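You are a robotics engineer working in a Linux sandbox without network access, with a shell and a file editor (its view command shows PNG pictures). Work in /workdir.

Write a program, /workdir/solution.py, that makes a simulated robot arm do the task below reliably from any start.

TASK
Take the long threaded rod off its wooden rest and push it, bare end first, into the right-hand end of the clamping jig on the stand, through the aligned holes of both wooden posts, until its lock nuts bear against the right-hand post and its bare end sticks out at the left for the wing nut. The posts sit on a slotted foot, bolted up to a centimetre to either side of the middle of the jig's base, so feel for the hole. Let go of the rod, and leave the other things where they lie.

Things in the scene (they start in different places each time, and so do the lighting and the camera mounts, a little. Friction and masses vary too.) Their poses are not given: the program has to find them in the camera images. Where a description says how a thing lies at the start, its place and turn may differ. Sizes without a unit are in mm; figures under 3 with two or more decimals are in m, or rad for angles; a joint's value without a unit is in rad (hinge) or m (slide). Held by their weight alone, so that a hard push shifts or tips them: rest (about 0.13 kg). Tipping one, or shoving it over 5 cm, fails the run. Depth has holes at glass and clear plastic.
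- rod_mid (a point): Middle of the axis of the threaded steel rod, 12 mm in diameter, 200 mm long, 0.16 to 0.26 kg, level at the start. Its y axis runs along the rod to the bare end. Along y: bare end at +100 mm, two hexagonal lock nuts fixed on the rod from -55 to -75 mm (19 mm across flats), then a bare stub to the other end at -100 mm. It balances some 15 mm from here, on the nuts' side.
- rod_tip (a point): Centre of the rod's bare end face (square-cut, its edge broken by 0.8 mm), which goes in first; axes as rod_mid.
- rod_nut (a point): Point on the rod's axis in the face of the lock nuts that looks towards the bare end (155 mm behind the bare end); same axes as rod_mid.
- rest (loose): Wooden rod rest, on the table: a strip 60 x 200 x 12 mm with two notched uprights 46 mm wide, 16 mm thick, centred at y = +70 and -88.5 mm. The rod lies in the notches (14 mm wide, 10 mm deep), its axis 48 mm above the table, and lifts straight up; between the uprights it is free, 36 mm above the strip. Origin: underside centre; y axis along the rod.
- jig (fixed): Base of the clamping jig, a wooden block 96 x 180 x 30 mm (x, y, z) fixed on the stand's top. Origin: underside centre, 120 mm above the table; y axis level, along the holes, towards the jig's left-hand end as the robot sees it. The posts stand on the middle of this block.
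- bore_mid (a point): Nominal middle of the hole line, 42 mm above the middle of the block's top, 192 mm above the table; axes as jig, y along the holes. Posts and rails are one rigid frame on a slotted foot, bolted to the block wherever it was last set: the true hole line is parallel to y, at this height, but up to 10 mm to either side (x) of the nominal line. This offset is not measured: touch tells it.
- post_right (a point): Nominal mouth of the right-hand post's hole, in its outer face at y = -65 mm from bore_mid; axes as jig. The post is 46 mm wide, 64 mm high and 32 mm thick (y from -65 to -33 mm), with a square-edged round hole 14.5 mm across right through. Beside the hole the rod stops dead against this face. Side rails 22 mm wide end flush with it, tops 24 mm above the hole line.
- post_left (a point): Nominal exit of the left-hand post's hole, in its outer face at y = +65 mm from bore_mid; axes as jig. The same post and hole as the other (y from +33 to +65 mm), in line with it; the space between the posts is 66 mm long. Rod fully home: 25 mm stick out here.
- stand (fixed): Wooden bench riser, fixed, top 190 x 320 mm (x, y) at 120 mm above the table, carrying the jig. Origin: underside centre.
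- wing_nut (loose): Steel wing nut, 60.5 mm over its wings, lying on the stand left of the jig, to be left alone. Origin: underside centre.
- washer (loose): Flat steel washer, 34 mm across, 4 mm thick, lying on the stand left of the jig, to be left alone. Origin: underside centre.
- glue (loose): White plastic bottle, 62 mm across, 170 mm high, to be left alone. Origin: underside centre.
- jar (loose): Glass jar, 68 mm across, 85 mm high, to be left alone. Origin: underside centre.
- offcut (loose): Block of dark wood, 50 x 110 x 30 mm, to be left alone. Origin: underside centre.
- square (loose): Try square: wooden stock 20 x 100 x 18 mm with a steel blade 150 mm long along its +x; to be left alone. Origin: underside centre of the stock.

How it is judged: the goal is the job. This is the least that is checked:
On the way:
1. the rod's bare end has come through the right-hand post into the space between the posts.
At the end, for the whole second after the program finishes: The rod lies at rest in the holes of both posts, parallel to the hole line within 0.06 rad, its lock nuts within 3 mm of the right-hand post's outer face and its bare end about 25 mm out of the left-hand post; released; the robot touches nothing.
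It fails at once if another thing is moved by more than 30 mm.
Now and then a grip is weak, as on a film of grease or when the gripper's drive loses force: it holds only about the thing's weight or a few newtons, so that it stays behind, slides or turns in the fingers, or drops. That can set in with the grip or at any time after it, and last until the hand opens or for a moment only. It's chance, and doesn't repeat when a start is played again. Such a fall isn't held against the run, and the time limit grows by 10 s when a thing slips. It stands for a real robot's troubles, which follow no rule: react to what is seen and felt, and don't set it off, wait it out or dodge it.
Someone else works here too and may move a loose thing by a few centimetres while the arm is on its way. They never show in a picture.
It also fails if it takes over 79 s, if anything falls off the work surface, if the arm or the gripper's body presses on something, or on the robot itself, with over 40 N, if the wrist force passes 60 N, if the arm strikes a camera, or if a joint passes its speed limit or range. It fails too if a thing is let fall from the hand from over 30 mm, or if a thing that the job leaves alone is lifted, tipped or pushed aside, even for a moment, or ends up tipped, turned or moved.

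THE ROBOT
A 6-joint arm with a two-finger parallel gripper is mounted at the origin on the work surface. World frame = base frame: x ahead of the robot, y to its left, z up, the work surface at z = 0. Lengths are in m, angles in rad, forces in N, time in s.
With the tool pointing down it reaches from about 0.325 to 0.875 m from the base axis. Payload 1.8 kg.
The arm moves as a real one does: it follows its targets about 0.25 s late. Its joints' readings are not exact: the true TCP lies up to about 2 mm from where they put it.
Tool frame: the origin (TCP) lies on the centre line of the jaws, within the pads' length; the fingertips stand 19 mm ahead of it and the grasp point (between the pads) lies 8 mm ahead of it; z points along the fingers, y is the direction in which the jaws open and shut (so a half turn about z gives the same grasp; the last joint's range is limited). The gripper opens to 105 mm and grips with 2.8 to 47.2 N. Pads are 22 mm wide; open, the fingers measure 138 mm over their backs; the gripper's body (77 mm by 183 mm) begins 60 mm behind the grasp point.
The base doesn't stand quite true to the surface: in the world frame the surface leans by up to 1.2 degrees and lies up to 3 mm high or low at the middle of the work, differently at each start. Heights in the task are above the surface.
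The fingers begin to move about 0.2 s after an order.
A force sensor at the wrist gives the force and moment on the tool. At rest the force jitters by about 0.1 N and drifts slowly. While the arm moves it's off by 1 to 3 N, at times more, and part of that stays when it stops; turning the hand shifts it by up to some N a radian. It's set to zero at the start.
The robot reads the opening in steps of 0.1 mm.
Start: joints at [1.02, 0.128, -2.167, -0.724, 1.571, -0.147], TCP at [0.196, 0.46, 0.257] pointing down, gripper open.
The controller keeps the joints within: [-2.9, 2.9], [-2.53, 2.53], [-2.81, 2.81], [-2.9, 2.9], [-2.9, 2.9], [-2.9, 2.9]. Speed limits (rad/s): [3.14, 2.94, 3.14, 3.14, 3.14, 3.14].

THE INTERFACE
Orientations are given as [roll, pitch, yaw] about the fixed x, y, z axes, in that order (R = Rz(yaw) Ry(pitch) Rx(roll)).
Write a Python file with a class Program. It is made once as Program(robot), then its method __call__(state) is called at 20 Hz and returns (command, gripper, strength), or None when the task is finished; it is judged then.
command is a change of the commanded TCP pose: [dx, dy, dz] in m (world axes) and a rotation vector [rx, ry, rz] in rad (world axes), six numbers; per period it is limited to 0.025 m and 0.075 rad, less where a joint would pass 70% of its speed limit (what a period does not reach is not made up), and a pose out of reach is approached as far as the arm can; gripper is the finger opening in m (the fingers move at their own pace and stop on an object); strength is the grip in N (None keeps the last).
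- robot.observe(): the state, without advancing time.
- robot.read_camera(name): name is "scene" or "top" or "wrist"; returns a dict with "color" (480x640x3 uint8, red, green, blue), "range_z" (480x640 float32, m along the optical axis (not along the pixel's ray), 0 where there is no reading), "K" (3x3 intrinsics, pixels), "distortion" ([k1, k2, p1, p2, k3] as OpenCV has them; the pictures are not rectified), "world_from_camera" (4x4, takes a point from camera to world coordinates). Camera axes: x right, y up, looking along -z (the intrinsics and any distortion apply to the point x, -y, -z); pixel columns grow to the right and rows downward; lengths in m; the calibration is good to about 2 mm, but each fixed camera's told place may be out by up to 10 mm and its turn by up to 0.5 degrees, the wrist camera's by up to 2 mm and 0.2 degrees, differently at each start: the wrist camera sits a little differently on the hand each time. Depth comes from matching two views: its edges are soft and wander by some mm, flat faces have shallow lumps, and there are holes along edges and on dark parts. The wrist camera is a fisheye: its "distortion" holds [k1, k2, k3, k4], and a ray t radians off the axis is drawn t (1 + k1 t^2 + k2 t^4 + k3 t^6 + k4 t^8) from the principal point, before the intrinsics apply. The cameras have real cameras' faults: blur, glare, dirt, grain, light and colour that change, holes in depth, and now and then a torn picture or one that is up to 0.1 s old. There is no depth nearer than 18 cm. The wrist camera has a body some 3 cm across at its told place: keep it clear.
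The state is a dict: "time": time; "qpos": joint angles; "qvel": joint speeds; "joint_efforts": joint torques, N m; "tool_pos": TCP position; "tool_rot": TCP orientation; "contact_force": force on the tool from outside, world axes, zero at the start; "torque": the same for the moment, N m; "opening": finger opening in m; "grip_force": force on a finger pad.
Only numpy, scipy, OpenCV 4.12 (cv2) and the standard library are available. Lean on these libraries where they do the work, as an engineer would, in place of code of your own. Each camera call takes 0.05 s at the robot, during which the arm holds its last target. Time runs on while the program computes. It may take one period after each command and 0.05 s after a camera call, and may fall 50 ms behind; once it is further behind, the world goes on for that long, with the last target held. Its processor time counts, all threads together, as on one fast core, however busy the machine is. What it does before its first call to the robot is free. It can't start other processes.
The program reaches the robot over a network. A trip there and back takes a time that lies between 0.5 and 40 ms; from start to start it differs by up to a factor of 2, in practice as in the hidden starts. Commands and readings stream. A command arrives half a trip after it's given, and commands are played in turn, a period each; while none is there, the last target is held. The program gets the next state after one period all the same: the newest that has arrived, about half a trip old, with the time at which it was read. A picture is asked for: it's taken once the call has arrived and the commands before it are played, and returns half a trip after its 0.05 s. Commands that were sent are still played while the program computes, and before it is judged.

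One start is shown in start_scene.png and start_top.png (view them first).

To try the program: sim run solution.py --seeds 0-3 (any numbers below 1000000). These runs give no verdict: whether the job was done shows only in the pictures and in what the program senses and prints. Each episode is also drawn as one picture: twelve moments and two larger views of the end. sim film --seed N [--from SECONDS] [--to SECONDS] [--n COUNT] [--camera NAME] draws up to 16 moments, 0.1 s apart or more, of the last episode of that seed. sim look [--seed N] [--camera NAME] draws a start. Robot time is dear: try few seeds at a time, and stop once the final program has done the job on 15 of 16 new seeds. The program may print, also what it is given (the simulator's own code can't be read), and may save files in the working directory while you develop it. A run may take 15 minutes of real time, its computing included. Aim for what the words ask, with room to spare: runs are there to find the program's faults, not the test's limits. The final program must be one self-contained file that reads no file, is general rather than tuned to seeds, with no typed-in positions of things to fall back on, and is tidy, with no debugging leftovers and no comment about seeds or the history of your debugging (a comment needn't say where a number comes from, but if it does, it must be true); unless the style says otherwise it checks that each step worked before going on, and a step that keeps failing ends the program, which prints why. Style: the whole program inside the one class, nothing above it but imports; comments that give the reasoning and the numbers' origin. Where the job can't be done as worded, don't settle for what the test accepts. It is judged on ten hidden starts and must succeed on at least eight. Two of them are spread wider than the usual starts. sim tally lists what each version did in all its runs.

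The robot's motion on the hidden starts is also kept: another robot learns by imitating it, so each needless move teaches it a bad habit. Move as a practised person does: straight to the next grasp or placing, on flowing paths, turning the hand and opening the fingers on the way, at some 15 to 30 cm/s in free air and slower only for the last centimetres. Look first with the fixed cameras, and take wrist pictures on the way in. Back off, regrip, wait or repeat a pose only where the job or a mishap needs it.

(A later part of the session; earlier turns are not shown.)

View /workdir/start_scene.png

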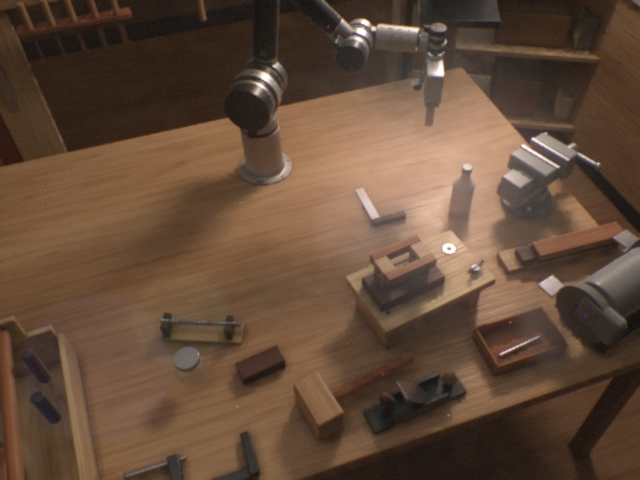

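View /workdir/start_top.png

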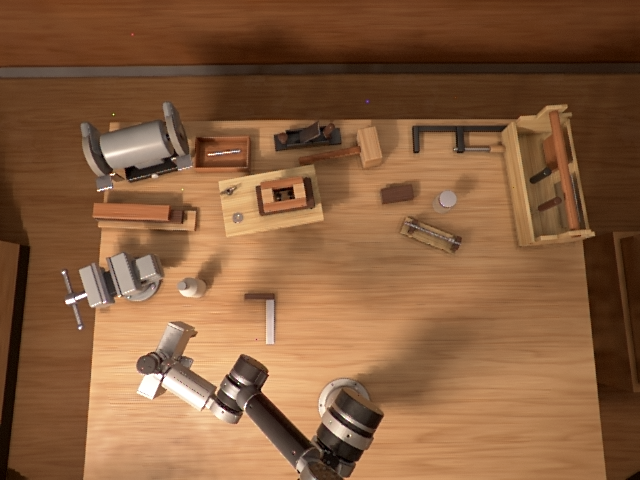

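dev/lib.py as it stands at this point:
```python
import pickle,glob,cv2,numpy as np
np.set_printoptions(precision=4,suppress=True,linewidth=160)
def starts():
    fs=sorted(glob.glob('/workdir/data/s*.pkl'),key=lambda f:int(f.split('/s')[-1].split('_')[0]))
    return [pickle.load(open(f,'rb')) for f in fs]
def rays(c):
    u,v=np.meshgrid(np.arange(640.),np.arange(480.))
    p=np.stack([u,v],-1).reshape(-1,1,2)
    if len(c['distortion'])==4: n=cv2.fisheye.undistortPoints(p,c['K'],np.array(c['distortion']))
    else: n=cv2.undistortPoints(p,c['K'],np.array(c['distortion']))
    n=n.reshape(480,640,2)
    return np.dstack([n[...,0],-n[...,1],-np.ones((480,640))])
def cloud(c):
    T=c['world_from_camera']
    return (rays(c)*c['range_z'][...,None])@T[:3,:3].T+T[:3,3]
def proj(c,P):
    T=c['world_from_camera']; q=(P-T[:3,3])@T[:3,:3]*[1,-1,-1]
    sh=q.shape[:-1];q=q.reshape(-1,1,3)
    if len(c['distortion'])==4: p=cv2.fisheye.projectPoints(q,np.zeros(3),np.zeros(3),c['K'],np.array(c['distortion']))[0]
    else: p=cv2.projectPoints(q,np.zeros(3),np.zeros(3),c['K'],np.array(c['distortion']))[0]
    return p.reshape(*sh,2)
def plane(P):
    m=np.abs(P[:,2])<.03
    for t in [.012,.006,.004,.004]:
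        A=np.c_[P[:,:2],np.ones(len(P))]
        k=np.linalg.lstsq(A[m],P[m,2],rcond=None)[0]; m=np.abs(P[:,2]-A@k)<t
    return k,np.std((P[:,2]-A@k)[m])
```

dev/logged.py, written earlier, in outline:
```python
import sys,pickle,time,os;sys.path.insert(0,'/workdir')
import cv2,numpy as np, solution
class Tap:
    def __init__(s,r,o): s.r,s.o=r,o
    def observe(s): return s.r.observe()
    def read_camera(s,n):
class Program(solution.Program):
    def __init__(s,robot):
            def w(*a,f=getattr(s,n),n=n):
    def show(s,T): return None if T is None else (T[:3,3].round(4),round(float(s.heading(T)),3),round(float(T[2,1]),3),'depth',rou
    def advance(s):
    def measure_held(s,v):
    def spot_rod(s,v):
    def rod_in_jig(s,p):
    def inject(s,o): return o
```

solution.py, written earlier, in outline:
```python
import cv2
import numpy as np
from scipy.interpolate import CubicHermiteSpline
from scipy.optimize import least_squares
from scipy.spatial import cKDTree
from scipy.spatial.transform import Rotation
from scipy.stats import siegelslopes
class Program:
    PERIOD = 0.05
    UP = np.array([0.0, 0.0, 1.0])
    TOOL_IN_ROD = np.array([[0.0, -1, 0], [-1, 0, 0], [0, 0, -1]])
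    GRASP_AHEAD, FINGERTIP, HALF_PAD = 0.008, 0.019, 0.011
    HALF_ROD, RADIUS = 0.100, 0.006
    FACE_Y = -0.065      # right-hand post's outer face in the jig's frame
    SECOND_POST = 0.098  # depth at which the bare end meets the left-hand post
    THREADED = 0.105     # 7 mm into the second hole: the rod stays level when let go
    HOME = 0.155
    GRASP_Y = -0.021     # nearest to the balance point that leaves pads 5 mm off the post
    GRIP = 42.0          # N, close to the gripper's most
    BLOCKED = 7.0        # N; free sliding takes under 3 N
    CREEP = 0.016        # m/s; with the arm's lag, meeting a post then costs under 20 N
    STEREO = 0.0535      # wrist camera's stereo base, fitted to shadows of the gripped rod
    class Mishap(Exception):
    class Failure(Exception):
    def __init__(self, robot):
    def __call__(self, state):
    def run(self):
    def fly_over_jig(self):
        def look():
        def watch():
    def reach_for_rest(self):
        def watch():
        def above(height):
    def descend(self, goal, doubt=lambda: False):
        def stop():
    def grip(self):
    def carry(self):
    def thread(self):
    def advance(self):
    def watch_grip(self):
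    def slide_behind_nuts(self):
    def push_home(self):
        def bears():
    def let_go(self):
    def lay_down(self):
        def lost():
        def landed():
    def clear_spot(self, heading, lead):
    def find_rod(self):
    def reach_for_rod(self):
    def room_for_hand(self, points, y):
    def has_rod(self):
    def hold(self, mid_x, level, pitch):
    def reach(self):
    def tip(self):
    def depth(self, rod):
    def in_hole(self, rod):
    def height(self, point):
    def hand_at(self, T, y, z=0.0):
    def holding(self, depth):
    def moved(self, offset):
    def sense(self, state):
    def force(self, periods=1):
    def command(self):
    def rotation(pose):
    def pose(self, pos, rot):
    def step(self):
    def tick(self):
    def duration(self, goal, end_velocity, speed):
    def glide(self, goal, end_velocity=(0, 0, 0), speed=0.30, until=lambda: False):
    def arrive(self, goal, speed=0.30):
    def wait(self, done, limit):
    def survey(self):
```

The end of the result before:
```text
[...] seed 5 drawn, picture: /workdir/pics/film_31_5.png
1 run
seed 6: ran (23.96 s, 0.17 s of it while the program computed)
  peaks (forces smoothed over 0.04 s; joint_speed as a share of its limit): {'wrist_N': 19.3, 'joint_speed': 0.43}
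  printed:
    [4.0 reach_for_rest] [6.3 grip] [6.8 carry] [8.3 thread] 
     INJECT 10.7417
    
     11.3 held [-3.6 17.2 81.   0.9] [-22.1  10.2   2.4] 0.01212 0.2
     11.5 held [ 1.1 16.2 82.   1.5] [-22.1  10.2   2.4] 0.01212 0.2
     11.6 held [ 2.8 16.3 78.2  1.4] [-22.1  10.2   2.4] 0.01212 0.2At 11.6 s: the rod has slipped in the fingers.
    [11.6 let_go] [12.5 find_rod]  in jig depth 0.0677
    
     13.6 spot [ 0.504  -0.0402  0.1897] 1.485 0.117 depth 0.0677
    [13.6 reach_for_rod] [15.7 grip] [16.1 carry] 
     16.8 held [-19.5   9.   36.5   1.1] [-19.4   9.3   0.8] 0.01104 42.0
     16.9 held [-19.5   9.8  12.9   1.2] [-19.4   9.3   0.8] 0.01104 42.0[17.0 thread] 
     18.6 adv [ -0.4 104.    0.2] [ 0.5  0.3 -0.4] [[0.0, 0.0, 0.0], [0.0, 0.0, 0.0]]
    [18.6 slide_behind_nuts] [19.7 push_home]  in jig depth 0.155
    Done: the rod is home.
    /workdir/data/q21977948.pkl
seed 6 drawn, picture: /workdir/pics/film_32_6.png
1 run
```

```bash
cd /workdir/dev; cat > q.py <<'E'
from lib import *
import sys;sys.path.insert(0,'/workdir')
import solution
def load(f):
    d=pickle.load(open(f,'rb'))
    d['pics']=[(t,n,dict(v,name=n,distortion=np.array(v['distortion']),color=cv2.imdecode(v['color'],1),range_z=cv2.imdecode(v['range_z'],-1).astype(np.float32)/1e4),q) for t,n,v,q in d['pics']]
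    return d
def dump(d,a,b,k=1):
    for st,aim,trim,op,c,tip in d['log'][::k]:
        if a<st['time']<b: print(round(st['time'],2),(st['tool_pos']*1e3).round(1),((aim[:3]-st['tool_pos'])*1e3).round(1),st['contact_force'].round(1),st['torque'].round(2),round(st['opening']*1e3,1),round(st['grip_force']))
def helds(d):
    p=solution.Program(None);p.mount=d['mount']
    for t,n,v,q in d['pics']:
        if n=='wrist' and .008<q['opening']<.015:
            m=p.measure_held(v);print(round(t,1),None if m is None else (m*1e3).round(1))
E
python3 - <<'E'
from q import *
d=load('../data/q21964699.pkl');dump(d,13.7,15.8)
d=load('../data/q21974095.pkl');print();dump(d,21.3,23.3);helds(d);dump(d,9,17,5)
E
cd ..; sim film --seed 5 --from 8.5 --to 17 --n 12
```

```text
13.74 [ 638.4 -215.2   45.6] [ -0.8  -0.1 -25.3] [-1.  -2.3  0.4] [-0.04  0.02 -0.01] 32.0 0
13.79 [ 637.7 -214.7   40. ] [ -0.1  -0.6 -19.7] [-1.1 -2.5  1.1] [-0.02  0.02 -0.01] 32.0 0
13.84 [ 636.8 -214.3   34.4] [  0.8  -1.  -14.1] [-1.1 -2.2 -0.5] [-0.04  0.03 -0.01] 32.0 0
13.89 [ 635.8 -213.9   29.3] [ 1.8 -1.4 -9. ] [-1.3 -2.6 -0.6] [-0.03  0.03 -0.  ] 32.0 0
13.94 [ 634.9 -213.5   25. ] [ 2.7 -1.8 -4.8] [-1.3 -1.6 -0.6] [-0.03  0.03 -0.01] 32.0 0
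13.99 [ 634.4 -213.3   22. ] [ 3.2 -2.  -2.1] [-1.6 -1.5 -0.8] [-0.01  0.05 -0.  ] 32.0 0
14.04 [ 634.8 -213.5   20.8] [ 2.8 -1.8 -1.2] [-1.5 -1.2 -0.4] [-0.03  0.03 -0.  ] 32.0 0
14.09 [ 635.7 -213.9   20.8] [ 1.9 -1.4 -1.6] [-1.5 -1.5 -0.3] [-0.03  0.02 -0.  ] 32.0 0
14.14 [ 636.5 -214.3   21.1] [ 1.2 -1.  -2.3] [-1.5 -1.6 -0.1] [-0.04  0.02 -0.01] 32.0 0
14.19 [ 637.2 -214.5   21.5] [ 0.5 -0.9 -3.2] [-0.8 -1.6 -0.3] [-0.03  0.01 -0.01] 32.0 0
14.24 [ 637.5 -214.7   21.7] [ 0.1 -0.7 -3.9] [-0.9 -1.7 -0.4] [-0.03  0.02 -0.01] 32.0 0
14.29 [ 637.8 -214.8   21.6] [-0.1 -0.6 -4.3] [-0.8 -1.5 -0.3] [-0.03  0.02 -0.01] 32.0 0
14.34 [ 637.9 -214.8   21.2] [-0.2 -0.6 -4.5] [-0.8 -1.6 -0.4] [-0.03  0.03 -0.01] 32.0 0
14.39 [ 637.9 -214.8   20.8] [-0.2 -0.5 -4.7] [-1.  -1.7 -0.1] [-0.04  0.03 -0.  ] 32.0 0
14.44 [ 637.9 -214.8   20.2] [-0.2 -0.5 -4.6] [-0.9 -1.6 -0.3] [-0.04  0.03 -0.01] 32.0 0
14.49 [ 637.9 -214.9   19.5] [-0.2 -0.5 -4.6] [-0.8 -1.5 -0.2] [-0.03  0.03 -0.  ] 32.0 0
14.54 [ 637.9 -214.8   18.9] [-0.2 -0.6 -4.5] [-1.1 -1.6 -0.2] [-0.03  0.04 -0.01] 32.0 0
14.59 [ 637.9 -214.8   18.3] [-0.1 -0.6 -4.5] [-1.  -1.7 -0.1] [-0.03  0.03 -0.01] 32.0 0
14.64 [ 637.9 -214.8   17.7] [-0.2 -0.6 -4.4] [-1.1 -1.8 -0.3] [-0.04  0.03 -0.01] 32.0 0
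14.69 [ 638.  -214.8   17.1] [-0.2 -0.6 -4.3] [-1.1 -1.6 -0.3] [-0.03  0.04 -0.01] 32.0 0
14.74 [ 638.  -214.8   16.6] [-0.2 -0.6 -4.2] [-1.3 -1.2 -0.1] [-0.03  0.03 -0.02] 32.0 0
14.79 [ 638.1 -214.9   16.3] [-0.3 -0.6  0.5] [-11.3   2.4  12.9] [0.8  1.89 0.03] 32.0 7
14.84 [ 638.1 -214.9   16.2] [-0.3 -0.5  0.6] [-21.7   6.4  23.3] [1.64 3.88 0.03] 31.9 12
14.89 [ 638.1 -214.9   16.1] [-0.4 -0.5  0.6] [-25.6   8.3  27.3] [1.96 4.68 0.03] 32.0 14
14.94 [ 638.2 -214.9   16.1] [-0.4 -0.5  0.6] [-26.8   8.8  28.3] [2.07 4.93 0.03] 32.0 14
14.99 [ 638.2 -214.9   16.1] [-0.4 -0.5  0.6] [-26.7   8.7  28.4] [2.06 4.92 0.03] 32.0 14
15.04 [ 638.4 -215.    16.2] [-0.6 -0.5  0.5] [-4.3  2.1 12.2] [0.73 0.76 0.04] 30.7 6
15.09 [ 638.6 -215.2   16.4] [-0.9 -0.3  0.4] [-2.4 -1.9  4.6] [-0.07  0.34 -0.01] 24.4 2
15.14 [ 638.7 -215.2   16.4] [-0.9 -0.3  0.4] [-1.4 -1.7  3.9] [-0.04  0.14 -0.01] 15.8 2
15.19 [ 638.7 -215.1   16.4] [-0.9 -0.3  1.3] [-0.8 -1.4  3.8] [-0.   -0.01  0.  ] 11.0 42
15.24 [ 638.7 -215.1   16.4] [-0.9 -0.3  3.6] [-0.9 -1.5  3.9] [ 0.04 -0.01  0.01] 11.0 42
15.29 [ 638.7 -215.1   16.4] [-0.9 -0.3  6.8] [-0.8 -1.7  3.8] [-0.01 -0.    0.01] 11.0 42
15.34 [ 638.7 -215.1   16.4] [-0.9 -0.3 10.6] [-0.9 -1.7  3.8] [-0.01  0.01  0.  ] 11.0 42
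15.39 [ 638.7 -215.2   16.4] [-0.9 -0.3 14.4] [-0.8 -1.6  3.7] [-0.01  0.01  0.01] 11.0 42
15.44 [ 638.6 -215.1   16.4] [-0.8 -0.3 17.8] [ 0.3 -2.8 -0.2] [-0.19 -0.21 -0.01] 11.0 42
15.49 [ 638.  -214.9   16.7] [-0.3 -0.6 20.1] [-1.  -1.5 -3.4] [-0.    0.07 -0.01] 11.0 42
15.54 [ 638.1 -214.9   18.6] [-0.3 -0.5 21.2] [-0.6 -1.6 -3.5] [-0.01  0.05 -0.01] 11.0 42
15.59 [ 638.9 -215.3   22.3] [-1.1 -0.2 22.2] [-1.2 -1.5 -3.6] [-0.04  0.07  0.01] 11.0 42
15.64 [ 639.9 -215.8   27. ] [-2.1  0.3 23.3] [ 0.4 -1.7 -2. ] [-0.05  0.01  0.01] 11.0 42
15.69 [ 640.4 -215.9   31.4] [-2.6  0.5 24.9] [-0.1 -1.9 -2.6] [-0.05  0.04  0.01] 11.0 42
15.74 [ 640.2 -215.9   35.2] [-2.4  0.4 26.8] [-0.2 -1.7 -2.6] [-0.03  0.03 -0.  ] 11.0 42
15.79 [ 639.8 -215.7   38.6] [-2.   0.2 28.1] [-0.2 -1.6 -3.1] [-0.03  0.03 -0.01] 11.0 42

21.34 [ 629.1 -219.1   81.5] [ -3.4   1.2 -42.1] [ 3.8 -1.1  1.8] [-0.14 -0.15 -0.12] 32.0 0
21.39 [ 628.8 -218.9   72.1] [ -3.    1.  -37.7] [ 4.4 -1.5  0.9] [-0.15 -0.16 -0.12] 32.0 0
21.44 [ 628.3 -218.7   64.1] [ -2.5   0.8 -34.8] [ 2.9 -2.8 -1.1] [-0.15 -0.17 -0.13] 32.0 0
21.49 [ 628.  -218.5   57.5] [ -2.1   0.7 -33.2] [ 2.  -1.9 -0.3] [-0.14 -0.15 -0.13] 32.0 0
21.54 [ 627.9 -218.5   52.1] [ -1.9   0.6 -32.4] [ 2.1 -2.3 -0. ] [-0.15 -0.15 -0.13] 32.0 0
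21.59 [ 627.7 -218.4   47.3] [ -1.7   0.6 -31.1] [ 2.2 -2.3  0.5] [-0.15 -0.16 -0.12] 32.0 0
21.64 [ 627.5 -218.3   42.4] [ -1.4   0.5 -28.7] [ 2.  -2.2  0.7] [-0.16 -0.15 -0.13] 32.0 0
21.69 [ 626.9 -218.    37.2] [ -0.9   0.2 -24.4] [ 2.2 -2.4  0.6] [-0.14 -0.16 -0.13] 32.0 0
21.74 [ 626.1 -217.7   31.6] [ -0.   -0.2 -18.9] [ 2.6 -2.7  0.3] [-0.15 -0.15 -0.12] 32.0 0
21.79 [ 625.2 -217.2   26.1] [  0.9  -0.7 -13.3] [ 3.3 -1.9  0.6] [-0.15 -0.16 -0.12] 32.0 0
21.84 [ 624.2 -216.7   21.1] [ 1.9 -1.1 -8.4] [ 3.3 -2.1  0.1] [-0.16 -0.16 -0.12] 32.0 0
21.89 [ 623.3 -216.3   17. ] [ 2.7 -1.6 -4.4] [ 2.6 -1.8  0.1] [-0.14 -0.15 -0.11] 32.0 0
21.94 [ 622.9 -216.1   14.4] [ 3.1 -1.7 -2. ] [ 2.5 -2.3 -0.4] [-0.14 -0.14 -0.12] 32.0 0
21.99 [ 623.5 -216.4   13.4] [ 2.5 -1.4 -1.4] [ 2.4 -2.4 -0. ] [-0.15 -0.15 -0.13] 32.0 0
22.04 [ 624.4 -216.8   13.5] [ 1.7 -1.  -1.8] [ 2.6 -2.4  0.1] [-0.16 -0.15 -0.13] 32.0 0
22.09 [ 625.1 -217.2   13.8] [ 0.9 -0.7 -2.5] [ 2.9 -2.  -0.2] [-0.15 -0.16 -0.12] 32.0 0
22.14 [ 625.7 -217.4   14.1] [ 0.4 -0.4 -3.3] [ 2.5 -1.9 -0. ] [-0.15 -0.15 -0.12] 32.0 0
22.19 [ 626.  -217.6   14.2] [ 0.1 -0.2 -3.9] [ 2.5 -2.   0.2] [-0.15 -0.15 -0.12] 32.0 0
22.24 [ 626.2 -217.7   14. ] [-0.1 -0.2 -4.3] [ 2.6 -2.   0.1] [-0.15 -0.14 -0.11] 32.0 0
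22.29 [ 626.3 -217.7   13.6] [-0.1 -0.1 -4.5] [ 2.5 -1.7  0.1] [-0.15 -0.14 -0.12] 32.0 0
22.34 [ 626.3 -217.8   13.1] [-0.2 -0.1 -4.6] [ 2.2 -2.   0.1] [-0.15 -0.14 -0.12] 32.0 0
22.39 [ 626.3 -217.7   12.6] [-0.2 -0.1  0.5] [-0.1 -1.   5.3] [ 0.15  0.28 -0.07] 32.0 3
22.44 [ 626.4 -217.7   12.5] [-0.3 -0.1  0.7] [-13.9   3.9  20.7] [1.38 2.79 0.2 ] 31.9 10
22.49 [ 626.5 -217.8   12.4] [-0.3 -0.1  0.7] [-20.6   6.6  27.2] [1.93 4.04 0.28] 31.9 13
22.54 [ 626.5 -217.8   12.4] [-0.3 -0.1  0.7] [-21.    6.8  27.3] [1.98 4.13 0.27] 31.9 13
22.59 [ 626.5 -217.8   12.4] [-0.3 -0.1  0.7] [-21.1   6.8  27.3] [1.98 4.13 0.28] 31.9 13
22.64 [ 626.9 -217.7   12.5] [-0.7 -0.1  0.6] [5.2 2.  8.7] [ 0.74 -0.66 -0.11] 29.9 4
22.69 [ 627.  -217.9   12.6] [-0.9  0.1  0.5] [ 4.1 -0.3  3. ] [ 0.19 -0.48 -0.13] 23.0 1
22.74 [ 627.  -218.    12.6] [-0.8  0.2  0.5] [ 0.9 -2.1  4.5] [-0.14  0.1  -0.13] 14.4 4
22.79 [ 627.  -218.    12.7] [-0.9  0.2  1.4] [ 4.5 -0.6  2.7] [ 0.23 -0.55 -0.14] 11.0 42
22.84 [ 627.  -218.    12.6] [-1.   0.1  4.2] [ 4.5 -0.8  2.9] [ 0.16 -0.56 -0.14] 11.0 42
22.89 [ 627.  -218.    12.6] [-1.1  0.1  8.7] [ 4.5 -0.8  2.7] [ 0.11 -0.56 -0.14] 11.0 42
22.94 [ 627.  -218.    12.6] [-1.2  0.1 14.6] [ 4.4 -1.   2.5] [ 0.13 -0.56 -0.14] 11.0 42
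22.99 [ 627.  -218.    12.6] [-1.4  0.1 21.7] [ 4.8 -1.1  1.7] [ 0.04 -0.6  -0.15] 11.0 42
23.04 [ 626.5 -217.8   12.7] [-1.1 -0.1 29.7] [ 2.8 -2.2 -2.2] [-0.19 -0.2  -0.12] 11.0 42
23.09 [ 626.2 -217.7   14. ] [-1.  -0.2 37.5] [ 2.6 -2.5 -3.5] [-0.16 -0.12 -0.12] 11.0 42
23.14 [ 626.8 -218.    17.7] [-1.7  0.  43.5] [ 1.5 -2.3 -3.4] [-0.18 -0.14 -0.13] 11.0 42
23.19 [ 627.4 -218.2   23. ] [-2.4  0.2 48.4] [ 2.1 -1.1 -3.1] [-0.17 -0.19 -0.13] 11.0 42
23.24 [ 627.2 -218.2   29.4] [-2.5  0.2 52.5] [ 1.4 -2.2 -2.8] [-0.17 -0.16 -0.13] 11.0 42
23.29 [ 627.1 -218.1   36.8] [-2.4  0.1 55.7] [ 0.4 -1.4 -3.2] [-0.16 -0.13 -0.12] 11.0 42
8.6 [-22.1   9.3   0.7   1.1]
8.8 [-22.1   9.3  -2.5   1.1]
9.0 [-22.1   9.4  -5.    1.1]
9.2 None
9.3 None
9.5 None
9.6 None
9.7 None
23.5 [-20.9  12.2  -2.5   1. ]
24.0 [-21.   11.4   3.5   0.9]
24.4 [-21.   10.7   6.1   1. ]
24.5 [-21.   11.    3.9   0.9]
24.7 [-21.   10.5  11.8   0.8]
24.8 [-21.   11.2   1.4   0.8]
25.2 [-21.   11.1  -1.6   0.9]
25.7 [-21.   10.8   4.7   1. ]
26.2 [-21.   10.5   9.3   0.9]
26.5 [-21.   10.8  12.    0.9]
27.0 [-21.   11.4   1.3   0.9]
27.2 [-21.   11.1  -1.6   0.9]
27.6 [-20.9  11.5  -3.6   0.9]
28.1 [-21.   11.2  14.9   0.8]
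28.5 [-21.   11.3   0.1   0.9]
28.7 [-21.   10.8   4.6   0.9]
29.2 [-20.9  11.6  -8.8   0.9]
29.6 [-21.   11.1   2.4   0.9]
29.8 [-21.   11.2  -3.3   0.9]
30.3 [-21.   10.7   4.7   0.9]
30.5 [-21.   10.5   5.2   0.9]
30.9 [-21.   11.2  -1.5   0.9]
31.4 [-20.9  11.1  -7.    0.7]
31.6 [-21.   10.1  13.    0.2]
32.1 [-20.9  11.8  -9.6   0.9]
32.2 [-21.   11.    0.6   0.9]
32.7 [-21.   10.8   5.5   0.9]
33.1 [-21.   10.8   5.6   0.9]
33.4 [-21.   10.9   3.6   1. ]
33.9 [-21.   11.3  -3.1   1. ]
34.1 [-21.   11.3  -1.2   0.8]
34.6 [-21.   10.3  17.    0.9]
35.0 [-21.   11.2   0.    1. ]
35.5 [-21.   10.8   6.9   0.9]
35.7 [-21.   11.    3.2   0.9]
36.1 [-21.   10.7   2.8   0.8]
36.6 [-21.   11.3   0.8   0.9]
36.8 [-21.   11.5   0.4   0.9]
37.3 [-21.   10.9   2.6   0.9]
37.4 [-21.   10.6  10.    0.9]
37.9 [-21.   11.2  -0.3   0.9]
38.4 [-21.   11.1  -1.    0.9]
38.6 [-21.   11.2  -3.1   0.7]
39.1 [-20.9  11.6 -11.8   0.9]
39.2 [-20.9  11.4  -5.    0.8]
39.7 [-20.9  11.9 -16.5   0.9]
40.2 [-21.   10.9   7.5   1. ]
40.6 [-20.9  11.8 -14.4   0.9]
40.8 [-21.   10.6   8.4   0.9]
41.3 [-21.   11.1  -0.2   0.9]
41.7 [-21.   11.2  -1.7   0.9]
42.2 [-21.   11.1   7.9   1. ]
42.5 [-20.9  11.6  -5.6   0.9]
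42.9 [-20.9  11.4  -5.1   0.9]
43.4 [-21.   10.6   8.1   0.9]
43.6 [-21.   10.9   5.9   1.1]
44.1 [-21.   10.5  10.7   0.9]
44.2 [-21.   10.8   5.7   0.9]
44.7 [-21.   11.    1.    0.9]
45.2 [-21.   10.7   6.7   0.9]
45.6 [-21.   10.9   4.9   0.9]
46.1 [-21.   11.2   2.3   0.8]
46.6 [-20.9  11.6  -4.1   0.9]
47.0 [-21.   12.1   3.    0.6]
47.3 [-20.9  12.1  -3.9   0.7]
47.5 [-20.8  13.1 -17.6   0.7]
47.7 [-20.2  13.2 -31.7   0.7]
48.0 [-21.   10.1  14.9   0.9]
9.18 [ 553.1 -257.9  185. ] [-22.7  88.8  10.1] [ 1.8 -1.8  1.4] [-0.15 -0.14 -0.15] 12.0 0
9.69 [ 525.6 -143.2  200.9] [-14.   59.3   0.2] [ 2.7 -3.3  1.1] [-0.24 -0.14 -0.16] 12.0 0
10.01 [516.7 -96.  206.6] [-5.1 12.1 32.5] [ 2.  -2.8  0.6] [-0.22 -0.14 -0.17] 12.0 0
10.26 [510.2 -87.5 229.7] [ 1.4  3.6 52.7] [ 1.9 -4.3 -1. ] [-0.24 -0.12 -0.15] 12.0 0
10.51 [511.  -87.1 272.4] [ 1.6  3.8 25.6] [ 1.3 -3.2  0.3] [-0.23 -0.12 -0.15] 12.0 0
10.76 [512.5 -85.6 295.8] [26.3 17.   2.4] [ 2.3 -3.  -0.2] [-0.25 -0.1  -0.16] 12.0 0
11.01 [533.5 -72.2 302.6] [44.1 25.4 -4. ] [ 1.5 -3.2  0.5] [-0.25 -0.09 -0.16] 12.0 0
11.26 [568.8 -52.  300.8] [28.7 16.5 -2.1] [ 1.4 -2.4 -0.3] [-0.23 -0.12 -0.16] 12.0 0
11.51 [592.7 -37.9 299.1] [  4.8   2.8 -24.8] [ 2.3 -3.1  0.1] [-0.23 -0.15 -0.16] 12.0 0
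11.76 [600.4 -35.8 286.1] [ -3.    1.6 -61.2] [ 1.6 -3.8  0.3] [-0.24 -0.1  -0.15] 12.0 0
12.01 [601.2 -34.9 241.5] [ -3.8   1.4 -55.3] [ 2.2 -3.3  0.1] [-0.22 -0.13 -0.16] 12.0 0
12.26 [600.6 -34.1 199.1] [ -3.1  -5.3 -19.4] [ 2.4 -2.7 -0. ] [-0.24 -0.12 -0.16] 12.0 0
12.51 [599.5 -34.1 184.3] [ -1.3 -33.1 -14.9] [ 1.9 -2.7  0.1] [-0.18 -0.11 -0.16] 12.0 0
12.76 [599.1 -58.4 173.7] [ -0.3 -41.3 -18.1] [ 2.8 -2.6  0.2] [-0.22 -0.11 -0.15] 12.0 0
13.01 [596.5 -91.1 156.9] [  2.9 -30.1 -15.4] [ 1.1 -3.8 -0. ] [-0.24 -0.13 -0.15] 12.0 0
13.26 [ 598.6 -115.5  144.5] [  1.3 -24.4 -22.8] [ 1.4 -2.7 -0.6] [-0.24 -0.12 -0.16] 12.0 0
13.51 [ 600.  -135.   126.7] [  0.2 -22.  -28.9] [ 2.  -3.9  0.5] [-0.24 -0.12 -0.15] 12.0 0
13.76 [ 600.6 -152.6  103.7] [ -0.  -19.4 -31.1] [ 2.4 -3.8  0.3] [-0.23 -0.13 -0.16] 12.0 0
14.01 [ 601.  -168.    78.9] [ -0.2 -16.3 -30.1] [ 2.  -3.   0.4] [-0.23 -0.13 -0.16] 12.0 0
14.26 [ 601.2 -181.    54.9] [ -0.2 -12.4 -25.8] [ 2.3 -3.2 -0.6] [-0.25 -0.12 -0.15] 12.0 0
14.51 [ 601.3 -190.9   34.3] [ -0.1  -8.  -18.1] [ 2.  -3.2  0. ] [-0.24 -0.13 -0.16] 12.0 0
14.76 [ 606.  -198.7   25.6] [ -4.9  -1.7 -12.8] [-1.5  2.2 28.9] [ 0.71  0.39 -0.12] 12.0 14
15.01 [ 609.9 -202.4   25. ] [ -8.8   2.  -12.3] [-4.   4.3 44.2] [ 1.25  0.88 -0.21] 12.4 21
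15.26 [ 610.4 -202.8   24.9] [ -9.2   2.4 -12.2] [-4.6  4.4 45. ] [ 1.32  0.91 -0.2 ] 12.5 22
15.51 [ 610.4 -202.8   24.9] [ -9.3   2.5 -12.2] [-4.8  4.8 45.5] [ 1.4   1.02 -0.2 ] 12.5 22
15.76 [ 610.4 -202.8   24.9] [ -9.3   2.4 -12.2] [-5.   5.  45.5] [ 1.41  1.02 -0.2 ] 12.5 22
16.01 [ 610.5 -202.8   24.9] [-9.3  2.4 12.4] [-4.8  4.9 45.6] [ 1.41  1.01 -0.2 ] 12.5 22
16.26 [ 605.1 -201.6   29.7] [-4.   1.2 66.5] [ 2.1 -3.3 -1.2] [-0.25 -0.08 -0.15] 28.6 0
16.51 [ 606.  -202.3   80.8] [-4.9  1.9 86.6] [ 2.2 -3.   0.3] [-0.25 -0.13 -0.16] 30.0 0
16.76 [ 603.1 -200.9  145.9] [-1.9  0.5 82.4] [ 0.7 -3.2  0.8] [-0.26 -0.11 -0.17] 30.0 0
picture: /workdir/pics/part_0_5.png
```

View /workdir/pics/part_0_5.png

```bash
cd /workdir/dev; python3 - <<'E'
from q import *
d=load('../data/q21974095.pkl')
ims=[]
for t,n,v,q in d['pics']:
    if 8.9<t<9.5 or 18<t<20 or 24.4<t<24.6:
        z=v['range_z'];im=cv2.applyColorMap((z*2000%256).astype(np.uint8),cv2.COLORMAP_JET);im[z==0]=0
        c=np.clip(v['color'][...,::-1]*1.5,0,255).astype(np.uint8)
        ims.append(np.vstack([c[40:380,180:480],im[40:380,180:480]]));print(t)
cv2.imwrite('m.png',np.hstack(ims[:7]))
dump(d,23.3,27,3)
E
```

View /workdir/dev/m.png

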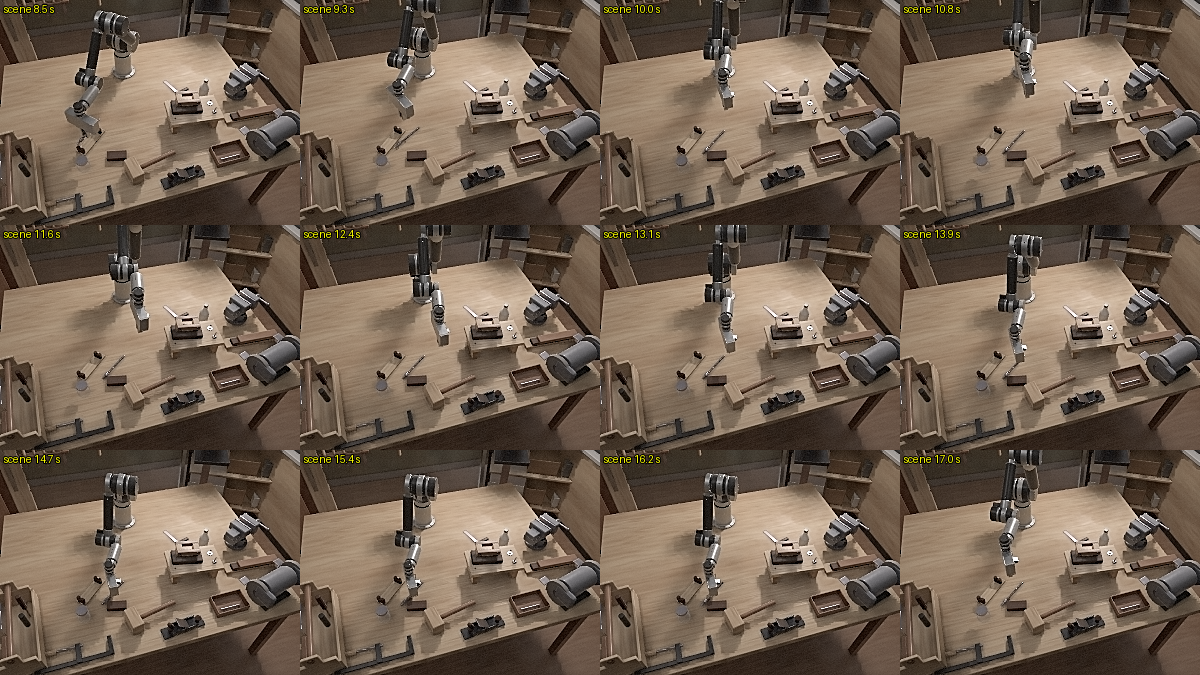

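```text
9.0083
9.225
9.3417
9.4583
18.1083
19.625
24.425
24.5417
23.44 [ 627.4 -218.3   63.7] [-3.3  1.  59.1] [ 3.2 -2.7 -2.9] [-0.16 -0.15 -0.12] 11.0 42
23.66 [ 627.5 -218.3  107.1] [-14.9  18.7  47.1] [ 1.2 -1.7 -3.1] [-0.17 -0.15 -0.12] 11.0 42
23.81 [ 622.9 -216.1  129.7] [-26.4  41.7  41.3] [ 2.8 -2.6 -4.3] [-0.19 -0.18 -0.11] 11.0 42
23.96 [ 612.1 -204.2  153.9] [-39.   68.   30.8] [ 0.9 -3.7 -1.1] [-0.24 -0.16 -0.13] 11.0 42
24.18 [ 592.  -170.9  178.9] [-44.   77.8  14.3] [ 2.8 -3.6 -0.8] [-0.25 -0.19 -0.13] 11.0 42
24.32 [ 572.  -138.9  186.5] [-44.1  83.1  10.8] [ 1.3 -2.7 -2.4] [-0.24 -0.13 -0.14] 11.0 42
24.54 [541.2 -84.3 196.8] [-33.7  73.2   2.8] [ 1.1 -2.7 -2.7] [-0.19 -0.1  -0.15] 11.0 42
24.89 [512.1 -25.  201.3] [-12.9  49.9  -3.5] [ 1.4 -3.2 -0.8] [-0.25 -0.11 -0.17] 11.0 42
25.04 [505.2  -5.3 201.4] [-3.1 45.  -3.3] [ 1.4 -3.7 -2.2] [-0.3  -0.09 -0.17] 11.0 42
25.19 [502.2  15.9 200.6] [ 2.9 38.4 -2.3] [ 2.4 -4.3 -2.5] [-0.26 -0.08 -0.17] 11.0 42
25.41 [500.9  40.7 200.5] [ 7.5 28.8 -1.8] [ 0.8 -2.4 -1.9] [-0.24 -0.03 -0.16] 11.0 42
25.56 [504.3  54.9 200.3] [ 5.2 19.9 -1.6] [ 2.2 -3.  -1.9] [-0.27 -0.1  -0.17] 11.0 42
25.71 [507.8  66.9 199.7] [ 2.4 10.6 -0.8] [ 2.2 -3.1 -1.7] [-0.24 -0.1  -0.16] 11.0 42
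25.93 [510.1  75.  199.8] [ 0.6  5.2 -0.9] [ 1.4 -3.3 -2.1] [-0.26 -0.08 -0.16] 11.0 42
26.07 [511.   77.7 200. ] [-0.3  2.5 -1.1] [ 1.3 -3.5 -1.8] [-0.26 -0.09 -0.17] 11.0 42
26.29 [511.3  80.3 199.5] [-0.1  2.3 -0.6] [ 1.5 -3.6 -2.1] [-0.27 -0.09 -0.17] 11.0 42
26.44 [511.1  80.8 199.2] [ 0.6  4.1 -0.2] [ 1.  -7.6 -2.2] [-0.98  0.02 -0.17] 11.0 42
26.66 [511.6  81.3 198.8] [-1.9 -5.8 -0. ] [ -2.3 -19.7  -0.8] [-3.18  0.64 -0.05] 11.0 42
26.81 [511.6  81.3 198.7] [-2.6 -9.1  0. ] [ -2.6 -19.9  -0.9] [-3.19  0.64 -0.04] 11.0 42
26.96 [511.9  80.7 198.8] [-2.9 -8.5 -0.1] [ 1.  -6.6 -1.5] [-0.8   0.04 -0.14] 11.0 42
```

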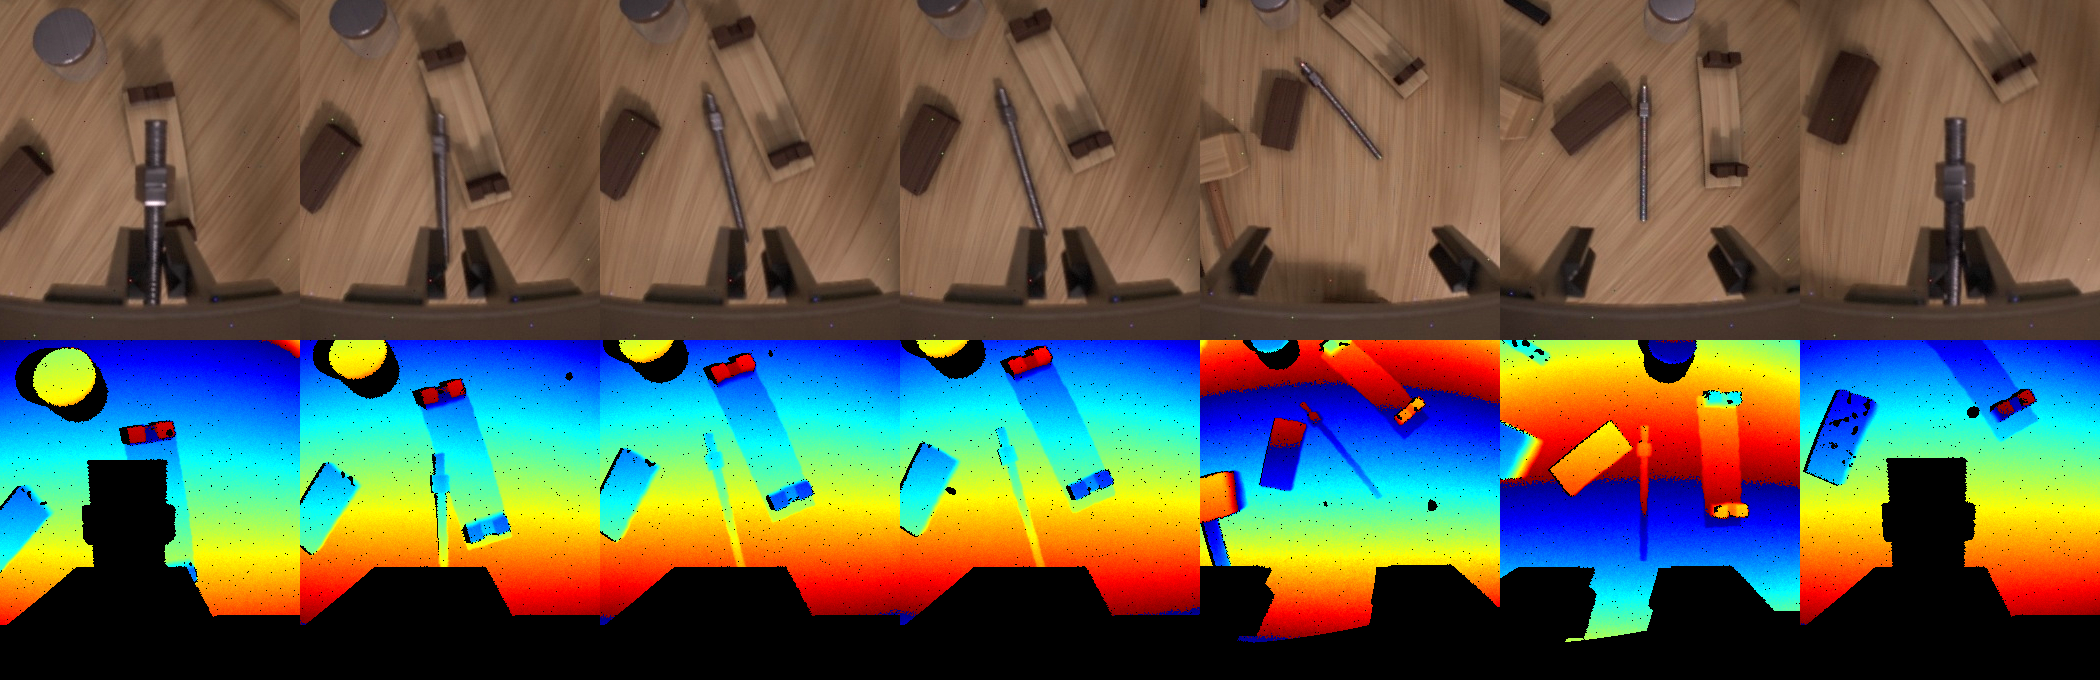

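```bash
cd /workdir; cat > dev/probe.py <<'E'
import sys;sys.path.insert(0,'/workdir/dev')
import logged,numpy as np
class Program(logged.Program):
    THREADED=0.010
    def thread(s):
        yield from s.advance()
        s.watch=None
        if s.tip()[1]<.005: raise s.Failure('blocked')
        yield from s.wait(lambda:False,.4)
        z=s.zero;out=[]
        for ax in(0,2):
            for sg in(1,-1):
                for i in range(70):
                    s.aside[:,ax]+=sg*.00015;s.aim=s.holding(.010);yield from s.step()
                    if sg*((s.force(2)-z)@s.jig[:3,:3])[ax]<-1.3: break
                out.append(s.tip()[[0,2]]*1e3)
            s.aside[:,ax]=(out[-1][ax//2]+out[-2][ax//2])/2e3;s.aim=s.holding(.010)
            if ax==0: yield from s.wait(lambda:False,.8)
        o=np.array(out);print('\nPROBE',o.round(1).tolist(),'centre',o[:2,0].mean().round(2),o[2:,1].mean().round(2),'held',(np.mean(s.usual,0)*1e3).round(1),(np.array(s.grasp)*1e3).round(1))
        raise s.Failure('probed')
E
sim run dev/probe.py --seeds 5,7,11-16 | grep -E "seed.*ran|PROBE|At |Stopped: b|rror|held"
```

```text
seed 5: ran (23.18 s, 0.12 s of it while the program computed)
    PROBE [[3.8, -0.4], [-0.3, -0.1], [1.2, 4.0], [1.5, -2.1]] centre 1.76 0.97 held [-22.1   8.4  10.3   0.8] [-22.1  10.    1.9]
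seed 7: ran (21.47 s, 0.12 s of it while the program computed)
    PROBE [[2.9, 1.2], [-1.5, 0.1], [0.7, 4.8], [0.8, -1.4]] centre 0.68 1.69 held [-21.5  10.    4.4  -0.3] [-21.5  10.    0.5]
seed 11: ran (22.63 s, 0.11 s of it while the program computed)
    PROBE [[2.3, -0.3], [-1.4, 0.1], [0.4, 4.4], [0.2, -1.2]] centre 0.45 1.61 held [-21.    9.8   0.7   1.2] [-21.   10.1  -0.2]
     9.3 held None [-20.6   9.   -1.4] 0.01104 42.0
     9.4 held None [-20.6   9.   -1.4] 0.01104 42.0
     9.6 held None [-20.6   9.   -1.4] 0.01104 42.0
     9.7 held None [-20.6   9.   -1.4] 0.01104 42.0
     9.8 held None [-20.6   9.   -1.4] 0.01104 42.0At 9.8 s: the rod has swung out of sight in the fingers.
     25.7 held [-18.5   8.3  15.3   0.1] [-18.4  10.7   2.6] 0.01104 42.0
     26.7 held None [-18.5  10.7   2.6] 0.01104 42.0
     26.8 held None [-18.5  10.7   2.6] 0.01104 42.0
     26.9 held None [-18.5  10.7   2.6] 0.01104 42.0
     27.1 held None [-18.5  10.7   2.6] 0.01104 42.0
     27.2 held None [-18.5  10.7   2.6] 0.01104 42.0At 27.2 s: the rod has swung out of sight in the fingers.
     43.6 held [-19.    9.    3.8   0.4] [-19.   10.7   2.6] 0.01104 42.0
     44.0 held None [-19.   10.7   2.6] 0.01104 42.0
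     44.2 held None [-19.   10.7   2.6] 0.01104 42.0
     44.3 held None [-19.   10.7   2.6] 0.01104 42.0
     44.4 held None [-19.   10.7   2.6] 0.01104 42.0
     44.6 held None [-19.   10.7   2.6] 0.01104 42.0At 44.6 s: the rod has swung out of sight in the fingers.
     60.9 held [-18.5   8.7  11.3   0.4] [-18.4  10.7   2.7] 0.01104 42.0
     61.4 held None [-18.5  10.7   2.7] 0.01104 42.0
     61.5 held None [-18.5  10.7   2.7] 0.01104 42.0
     61.7 held None [-18.5  10.7   2.7] 0.01104 42.0
     61.8 held None [-18.5  10.7   2.7] 0.01104 42.0
     61.9 held None [-18.5  10.7   2.7] 0.01104 42.0At 61.9 s: the rod has swung out of sight in the fingers.
     78.7 held None [-18.4  10.7   2.8] 0.01104 42.0
     78.8 held None [-18.4  10.7   2.8] 0.01104 42.0
     78.9 held None [-18.4  10.7   2.8] 0.01104 42.0
seed 13: ran (12.32 s, 0.12 s of it while the program computed)
     10.8 held [-22.6  12.4 -72.9   1.5] [-22.6  10.6   3. ] 0.01104 42.0
     10.9 held [-22.6  12.  -62.3   1.4] [-22.6  10.6   3. ] 0.01104 42.0At 10.9 s: the rod has shifted in the fingers; allowing for it.
    Stopped: blocked
seed 14: ran (21.45 s, 0.07 s of it while the program computed)
    PROBE [[2.7, 1.8], [-1.5, 0.2], [0.5, 4.2], [0.7, -2.1]] centre 0.63 1.08 held [-20.5   9.4   7.8   0.8] [-20.5  10.1   0.7]
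seed 15: ran (23.16 s, 0.12 s of it while the program computed)
    PROBE [[3.0, -0.3], [-0.9, -0.1], [0.6, 5.5], [1.3, -0.7]] centre 1.07 2.37 held [-21.   10.7   2.1  -1.4] [-21.   10.1   0.6]
seed 16: ran (20.79 s, 0.1 s of it while the program computed)
    PROBE [[3.5, 0.3], [-0.7, 0.3], [1.5, 4.5], [1.7, -1.8]] centre 1.42 1.35 held [-21.5   9.4   0.1   0. ] [-21.5   9.7   1. ]
```

```bash
cd /workdir; cat > dev/stop1.py <<'E'
import sys;sys.path.insert(0,'/workdir/dev')
import logged
class Program(logged.Program):
    def let_go(s): raise s.Failure('dev stop')
E
sim run dev/stop1.py --seeds 12 | tee dev/o.txt; cd dev; python3 - $(grep -o "/workdir/data.*pkl" o.txt) <<'E'
from q import *
d=load(sys.argv[1]);helds(d)
ims=[]
for t,n,v,q in d['pics'][-7:]:
        z=v['range_z'];im=cv2.applyColorMap((z*2000%256).astype(np.uint8),cv2.COLORMAP_JET);im[z==0]=0
        c=v['color'][...,::-1]
        ims.append(np.vstack([c[40:340,200:440],im[40:340,200:440]]));print(t)
cv2.imwrite('m.png',np.hstack(ims[:7]))
E
```

View /workdir/dev/m.png

```text
seed 12: ran (11.28 s, 0.07 s of it while the program computed)
  peaks (forces smoothed over 0.04 s; joint_speed as a share of its limit): {'wrist_N': 4.18, 'joint_speed': 0.34}
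  printed:
    [4.1 reach_for_rest] [6.7 grip] [7.1 carry] [8.5 thread] 
     9.3 held None [-20.6   9.   -1.4] 0.01104 42.0
     9.4 held None [-20.6   9.   -1.4] 0.01104 42.0
     9.6 held None [-20.6   9.   -1.4] 0.01104 42.0
     9.7 held None [-20.6   9.   -1.4] 0.01104 42.0
     9.8 held None [-20.6   9.   -1.4] 0.01104 42.0At 9.8 s: the rod has swung out of sight in the fingers.
    [9.8 let_go] Stopped: dev stop
    /workdir/data/q22001522.pkl
seed 12 drawn, picture: /workdir/pics/film_41_12.png
1 run
7.9 [-20.6   7.2  15.7   0.1]
8.4 [-20.6   7.6  -1.9   0.2]
8.8 [-20.7   6.7  15.1  -0. ]
9.3 None
9.4 None
9.6 None
9.7 None
9.8 None
8.3667
8.8417
9.3167
9.45
9.575
9.7
9.8333
```

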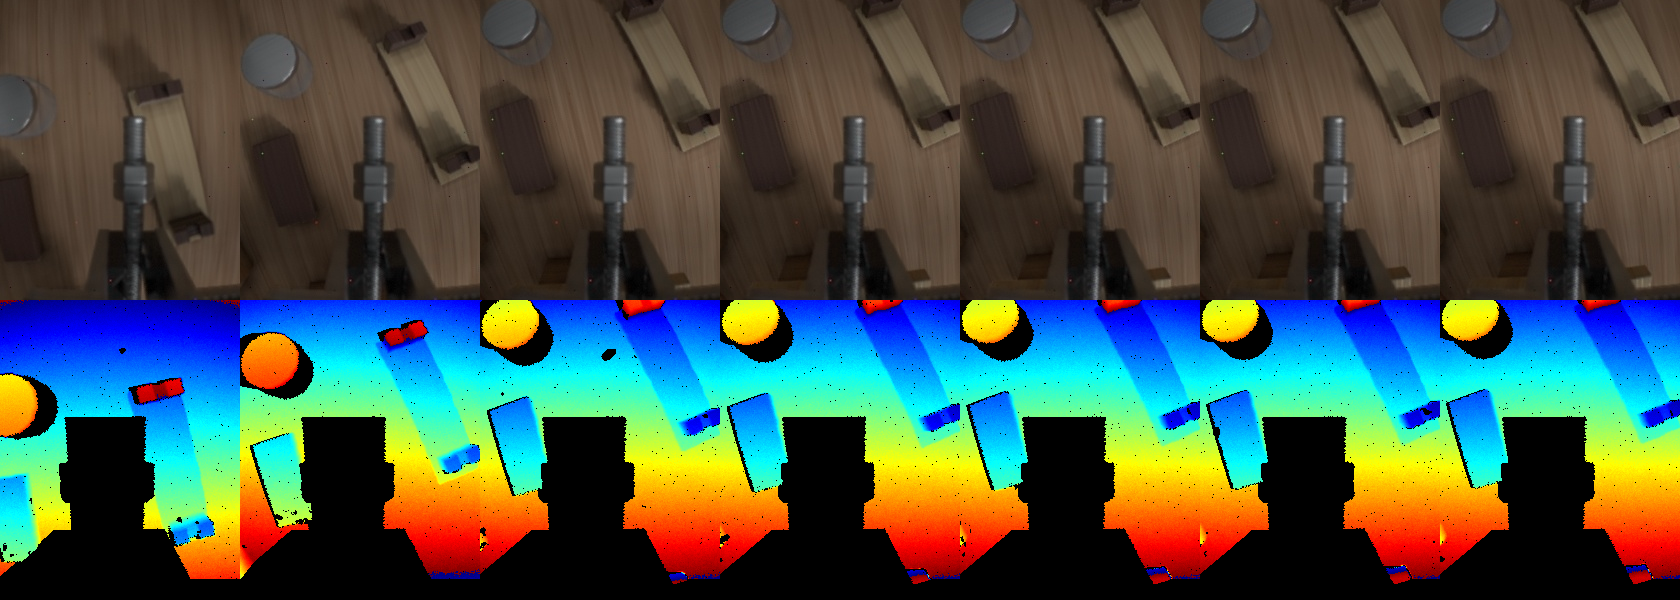

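```bash
cd /workdir/dev; ls ../data; cat > cal2.py <<'E'
from q import *
D=[];runs=[]
def add(M,hp,views):
    k=len(runs);runs.append(hp)
    for v in views:
        c=dict(v,world_from_camera=M);ys=np.r_[np.linspace(.002,.021,30),np.linspace(.051,.062,20)]
        P=np.c_[hp[0]+.1-ys,0*ys,hp[2]+0*ys];px=proj(c,P).round().astype(int);L=(P-M[:3,3])@M[:3,:3]
        z=v['range_z'];bl=cv2.medianBlur((z==0).astype(np.uint8),3)>0
        for (u,r),l in zip(px,L):
            b=u+np.argmin(bl[r,u:]);a=u-np.argmin(bl[r,u::-1]);zb=z[r,a-4:a+1];zb=zb[zb>0]
            if len(zb)>2 and np.ptp(zb)<.004: D.append((b-a-1,-l[2],np.linalg.norm(l),zb.mean(),r,k))
for f in glob.glob('../data/r*.pkl'):
    d=pickle.load(open(f,'rb'));tg=[n for n in d['notes'] if n[1]=='grip'][0]
    add(d['mount'],tg[2],[v for t,n,v in d['pics'] if t>tg[0]])
for f in glob.glob('../data/q*.pkl'):
    d=load(f)
    if d['log'][-1][0]['time']>23.5: continue
    i=[i for i,l in enumerate(d['log']) if l[5] is not None][0];st=d['log'][i][0]
    from scipy.spatial.transform import Rotation as Ro
    p=solution.Program(None);R=Ro.from_euler('xyz',st['tool_rot']).as_matrix()
    tip=d['jig'][:3,:3]@(d['log'][i][5]+[0,-.065,0])+d['jig'][:3,3];hp=(tip-st['tool_pos'])@R+[.1,0,0]
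    vs=[v for t,n,v,q in d['pics'] if st['time']<t<st['time']+2.6]
    add(d['mount'],hp,vs)
D=np.array(D);w,z,rg,zb,r,k=D.T;f=265.1;k=k.astype(int)
from scipy.optimize import least_squares
M=dict(cur=lambda p:.0535*f*(1/z-1/zb)+f*.012/rg+0*p[0],b=lambda p:p[0]*f*(1/z-1/zb)+f*.012/rg+p[1],d=lambda p:p[0]*f/z-p[2]*f/zb+f*.012/rg+p[1],e=lambda p:p[0]*f/z-p[2]*f/zb+f*.012/rg)
for name,fn in M.items():
    s=least_squares(lambda p:fn(p)-w,[.05,0,.05],loss='cauchy',f_scale=.8);e=s.fun
    print(name,s.x,np.median(abs(e)).round(3),'rows',[np.median(e[(r>=a)&(r<b)]).round(2) for a,b in((150,175),(175,200),(235,270))],'bg',[np.median(e[(zb>=a)&(zb<b)]).round(2) for a,b in((.18,.26),(.26,.3),(.3,.33),(.33,.4))])
    print('   stub',np.array([np.median(e[(k==i)&(r<200)]) for i in range(len(runs))]).round(1));print('   neck',np.array([np.median(e[(k==i)&(r>200)]) for i in range(len(runs))]).round(1))
E
python3 cal2.py 2>&1 | grep -v Warn
```

```text
fly.pkl
q21938684.pkl
q21964699.pkl
q21974095.pkl
q21977948.pkl
q21988975.pkl
q21989064.pkl
q21989117.pkl
q21991762.pkl
q21992967.pkl
q21993262.pkl
q21995361.pkl
q22001522.pkl
r21841513.pkl
r21842160.pkl
r21856039.pkl
r21856412.pkl
r21856468.pkl
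r21856692.pkl
r21858620.pkl
r21858797.pkl
r21858901.pkl
r21859095.pkl
r21860679.pkl
r21860786.pkl
s0_73724.pkl
s10_9468.pkl
s11_9476.pkl
s1_95462.pkl
s2_95498.pkl
s3_95796.pkl
s4_96086.pkl
s5_2323.pkl
s6_2800.pkl
s7_2862.pkl
s8_3420.pkl
s9_9101.pkl
Traceback (most recent call last):
  File "/workdir/dev/cal2.py", line 16, in <module>
    d=load(f)
  File "/workdir/dev/q.py", line 6, in load
    d['pics']=[(t,n,dict(v,name=n,distortion=np.array(v['distortion']),color=cv2.imdecode(v['color'],1),range_z=cv2.imdecode(v['range_z'],-1).astype(np.float32)/1e4),q) for t,n,v,q in d['pics']]
                                                                             ~~~~~~~~~~~~^^^^^^^^^^^^^^
cv2.error: OpenCV(4.12.0) /io/opencv/modules/imgcodecs/src/loadsave.cpp:1268: error: (-215:Assertion failed) buf.checkVector(1, CV_8U) > 0 in function 'imdecode_'
```

```bash
cd /workdir/dev; rm ../data/q21938684.pkl; python3 cal2.py 2>&1 | grep -v Warn
```

```text
cur [0.05 0.   0.05] 0.552 rows [np.float64(0.0), np.float64(0.25), np.float64(-0.09)] bg [np.float64(0.44), np.float64(0.19), np.float64(0.02), np.float64(-0.35)]
   stub [ 0.1  0.2 -0.5  0.2  0.7  0.4  0.6 -0.   0.7  0.3  0.6  0.  -1.   0.1  0.7  0.2 -0.2 -0.2  0.7  0.4 -0.4]
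   neck [-0.2  0.3 -0.9 -0.2  0.3 -0.   0.2  0.1  0.2  0.2  0.2  0.  -1.4 -0.2  0.5 -0.3 -0.2 -0.1  0.5  0.1 -0.9]
b [ 0.0551 -1.5877  0.05  ] 0.523 rows [np.float64(0.05), np.float64(0.25), np.float64(-0.23)] bg [np.float64(0.08), np.float64(0.09), np.float64(0.07), np.float64(-0.29)]
   stub [ 0.1  0.1 -0.4  0.1  0.6  0.4  0.6  0.   0.6  0.3  0.5 -0.1 -1.   0.1  0.8  0.3 -0.1 -0.2  0.8  0.5 -0.3]
   neck [-0.3  0.1 -1.  -0.4 -0.  -0.2  0.1 -0.   0.1  0.  -0.  -0.2 -1.4 -0.2  0.5 -0.4 -0.4 -0.2  0.3  0.1 -1. ]
d [0.053  2.6088 0.0555] 0.503 rows [np.float64(-0.13), np.float64(0.12), np.float64(-0.05)] bg [np.float64(-0.02), np.float64(0.03), np.float64(0.05), np.float64(-0.14)]
   stub [-0.  -0.1 -0.5 -0.   0.4  0.2  0.4 -0.2  0.4  0.1  0.3 -0.2 -1.1  0.   0.6  0.1 -0.2 -0.3  0.7  0.3 -0.4]
   neck [-0.2  0.2 -0.8 -0.2  0.2 -0.   0.2  0.1  0.2  0.2  0.1 -0.1 -1.2 -0.1  0.7 -0.3 -0.2 -0.   0.5  0.3 -0.7]
e [0.0545 0.     0.0555] 0.511 rows [np.float64(-0.02), np.float64(0.19), np.float64(-0.17)] bg [np.float64(-0.02), np.float64(0.07), np.float64(0.07), np.float64(-0.23)]
   stub [ 0.1  0.  -0.4  0.1  0.5  0.3  0.5 -0.1  0.5  0.3  0.4 -0.1 -1.1  0.1  0.8  0.2 -0.1 -0.2  0.8  0.4 -0.4]
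   neck [-0.3  0.1 -0.9 -0.3  0.  -0.1  0.1 -0.   0.1  0.1  0.  -0.2 -1.3 -0.2  0.6 -0.4 -0.3 -0.2  0.4  0.1 -0.9]
```

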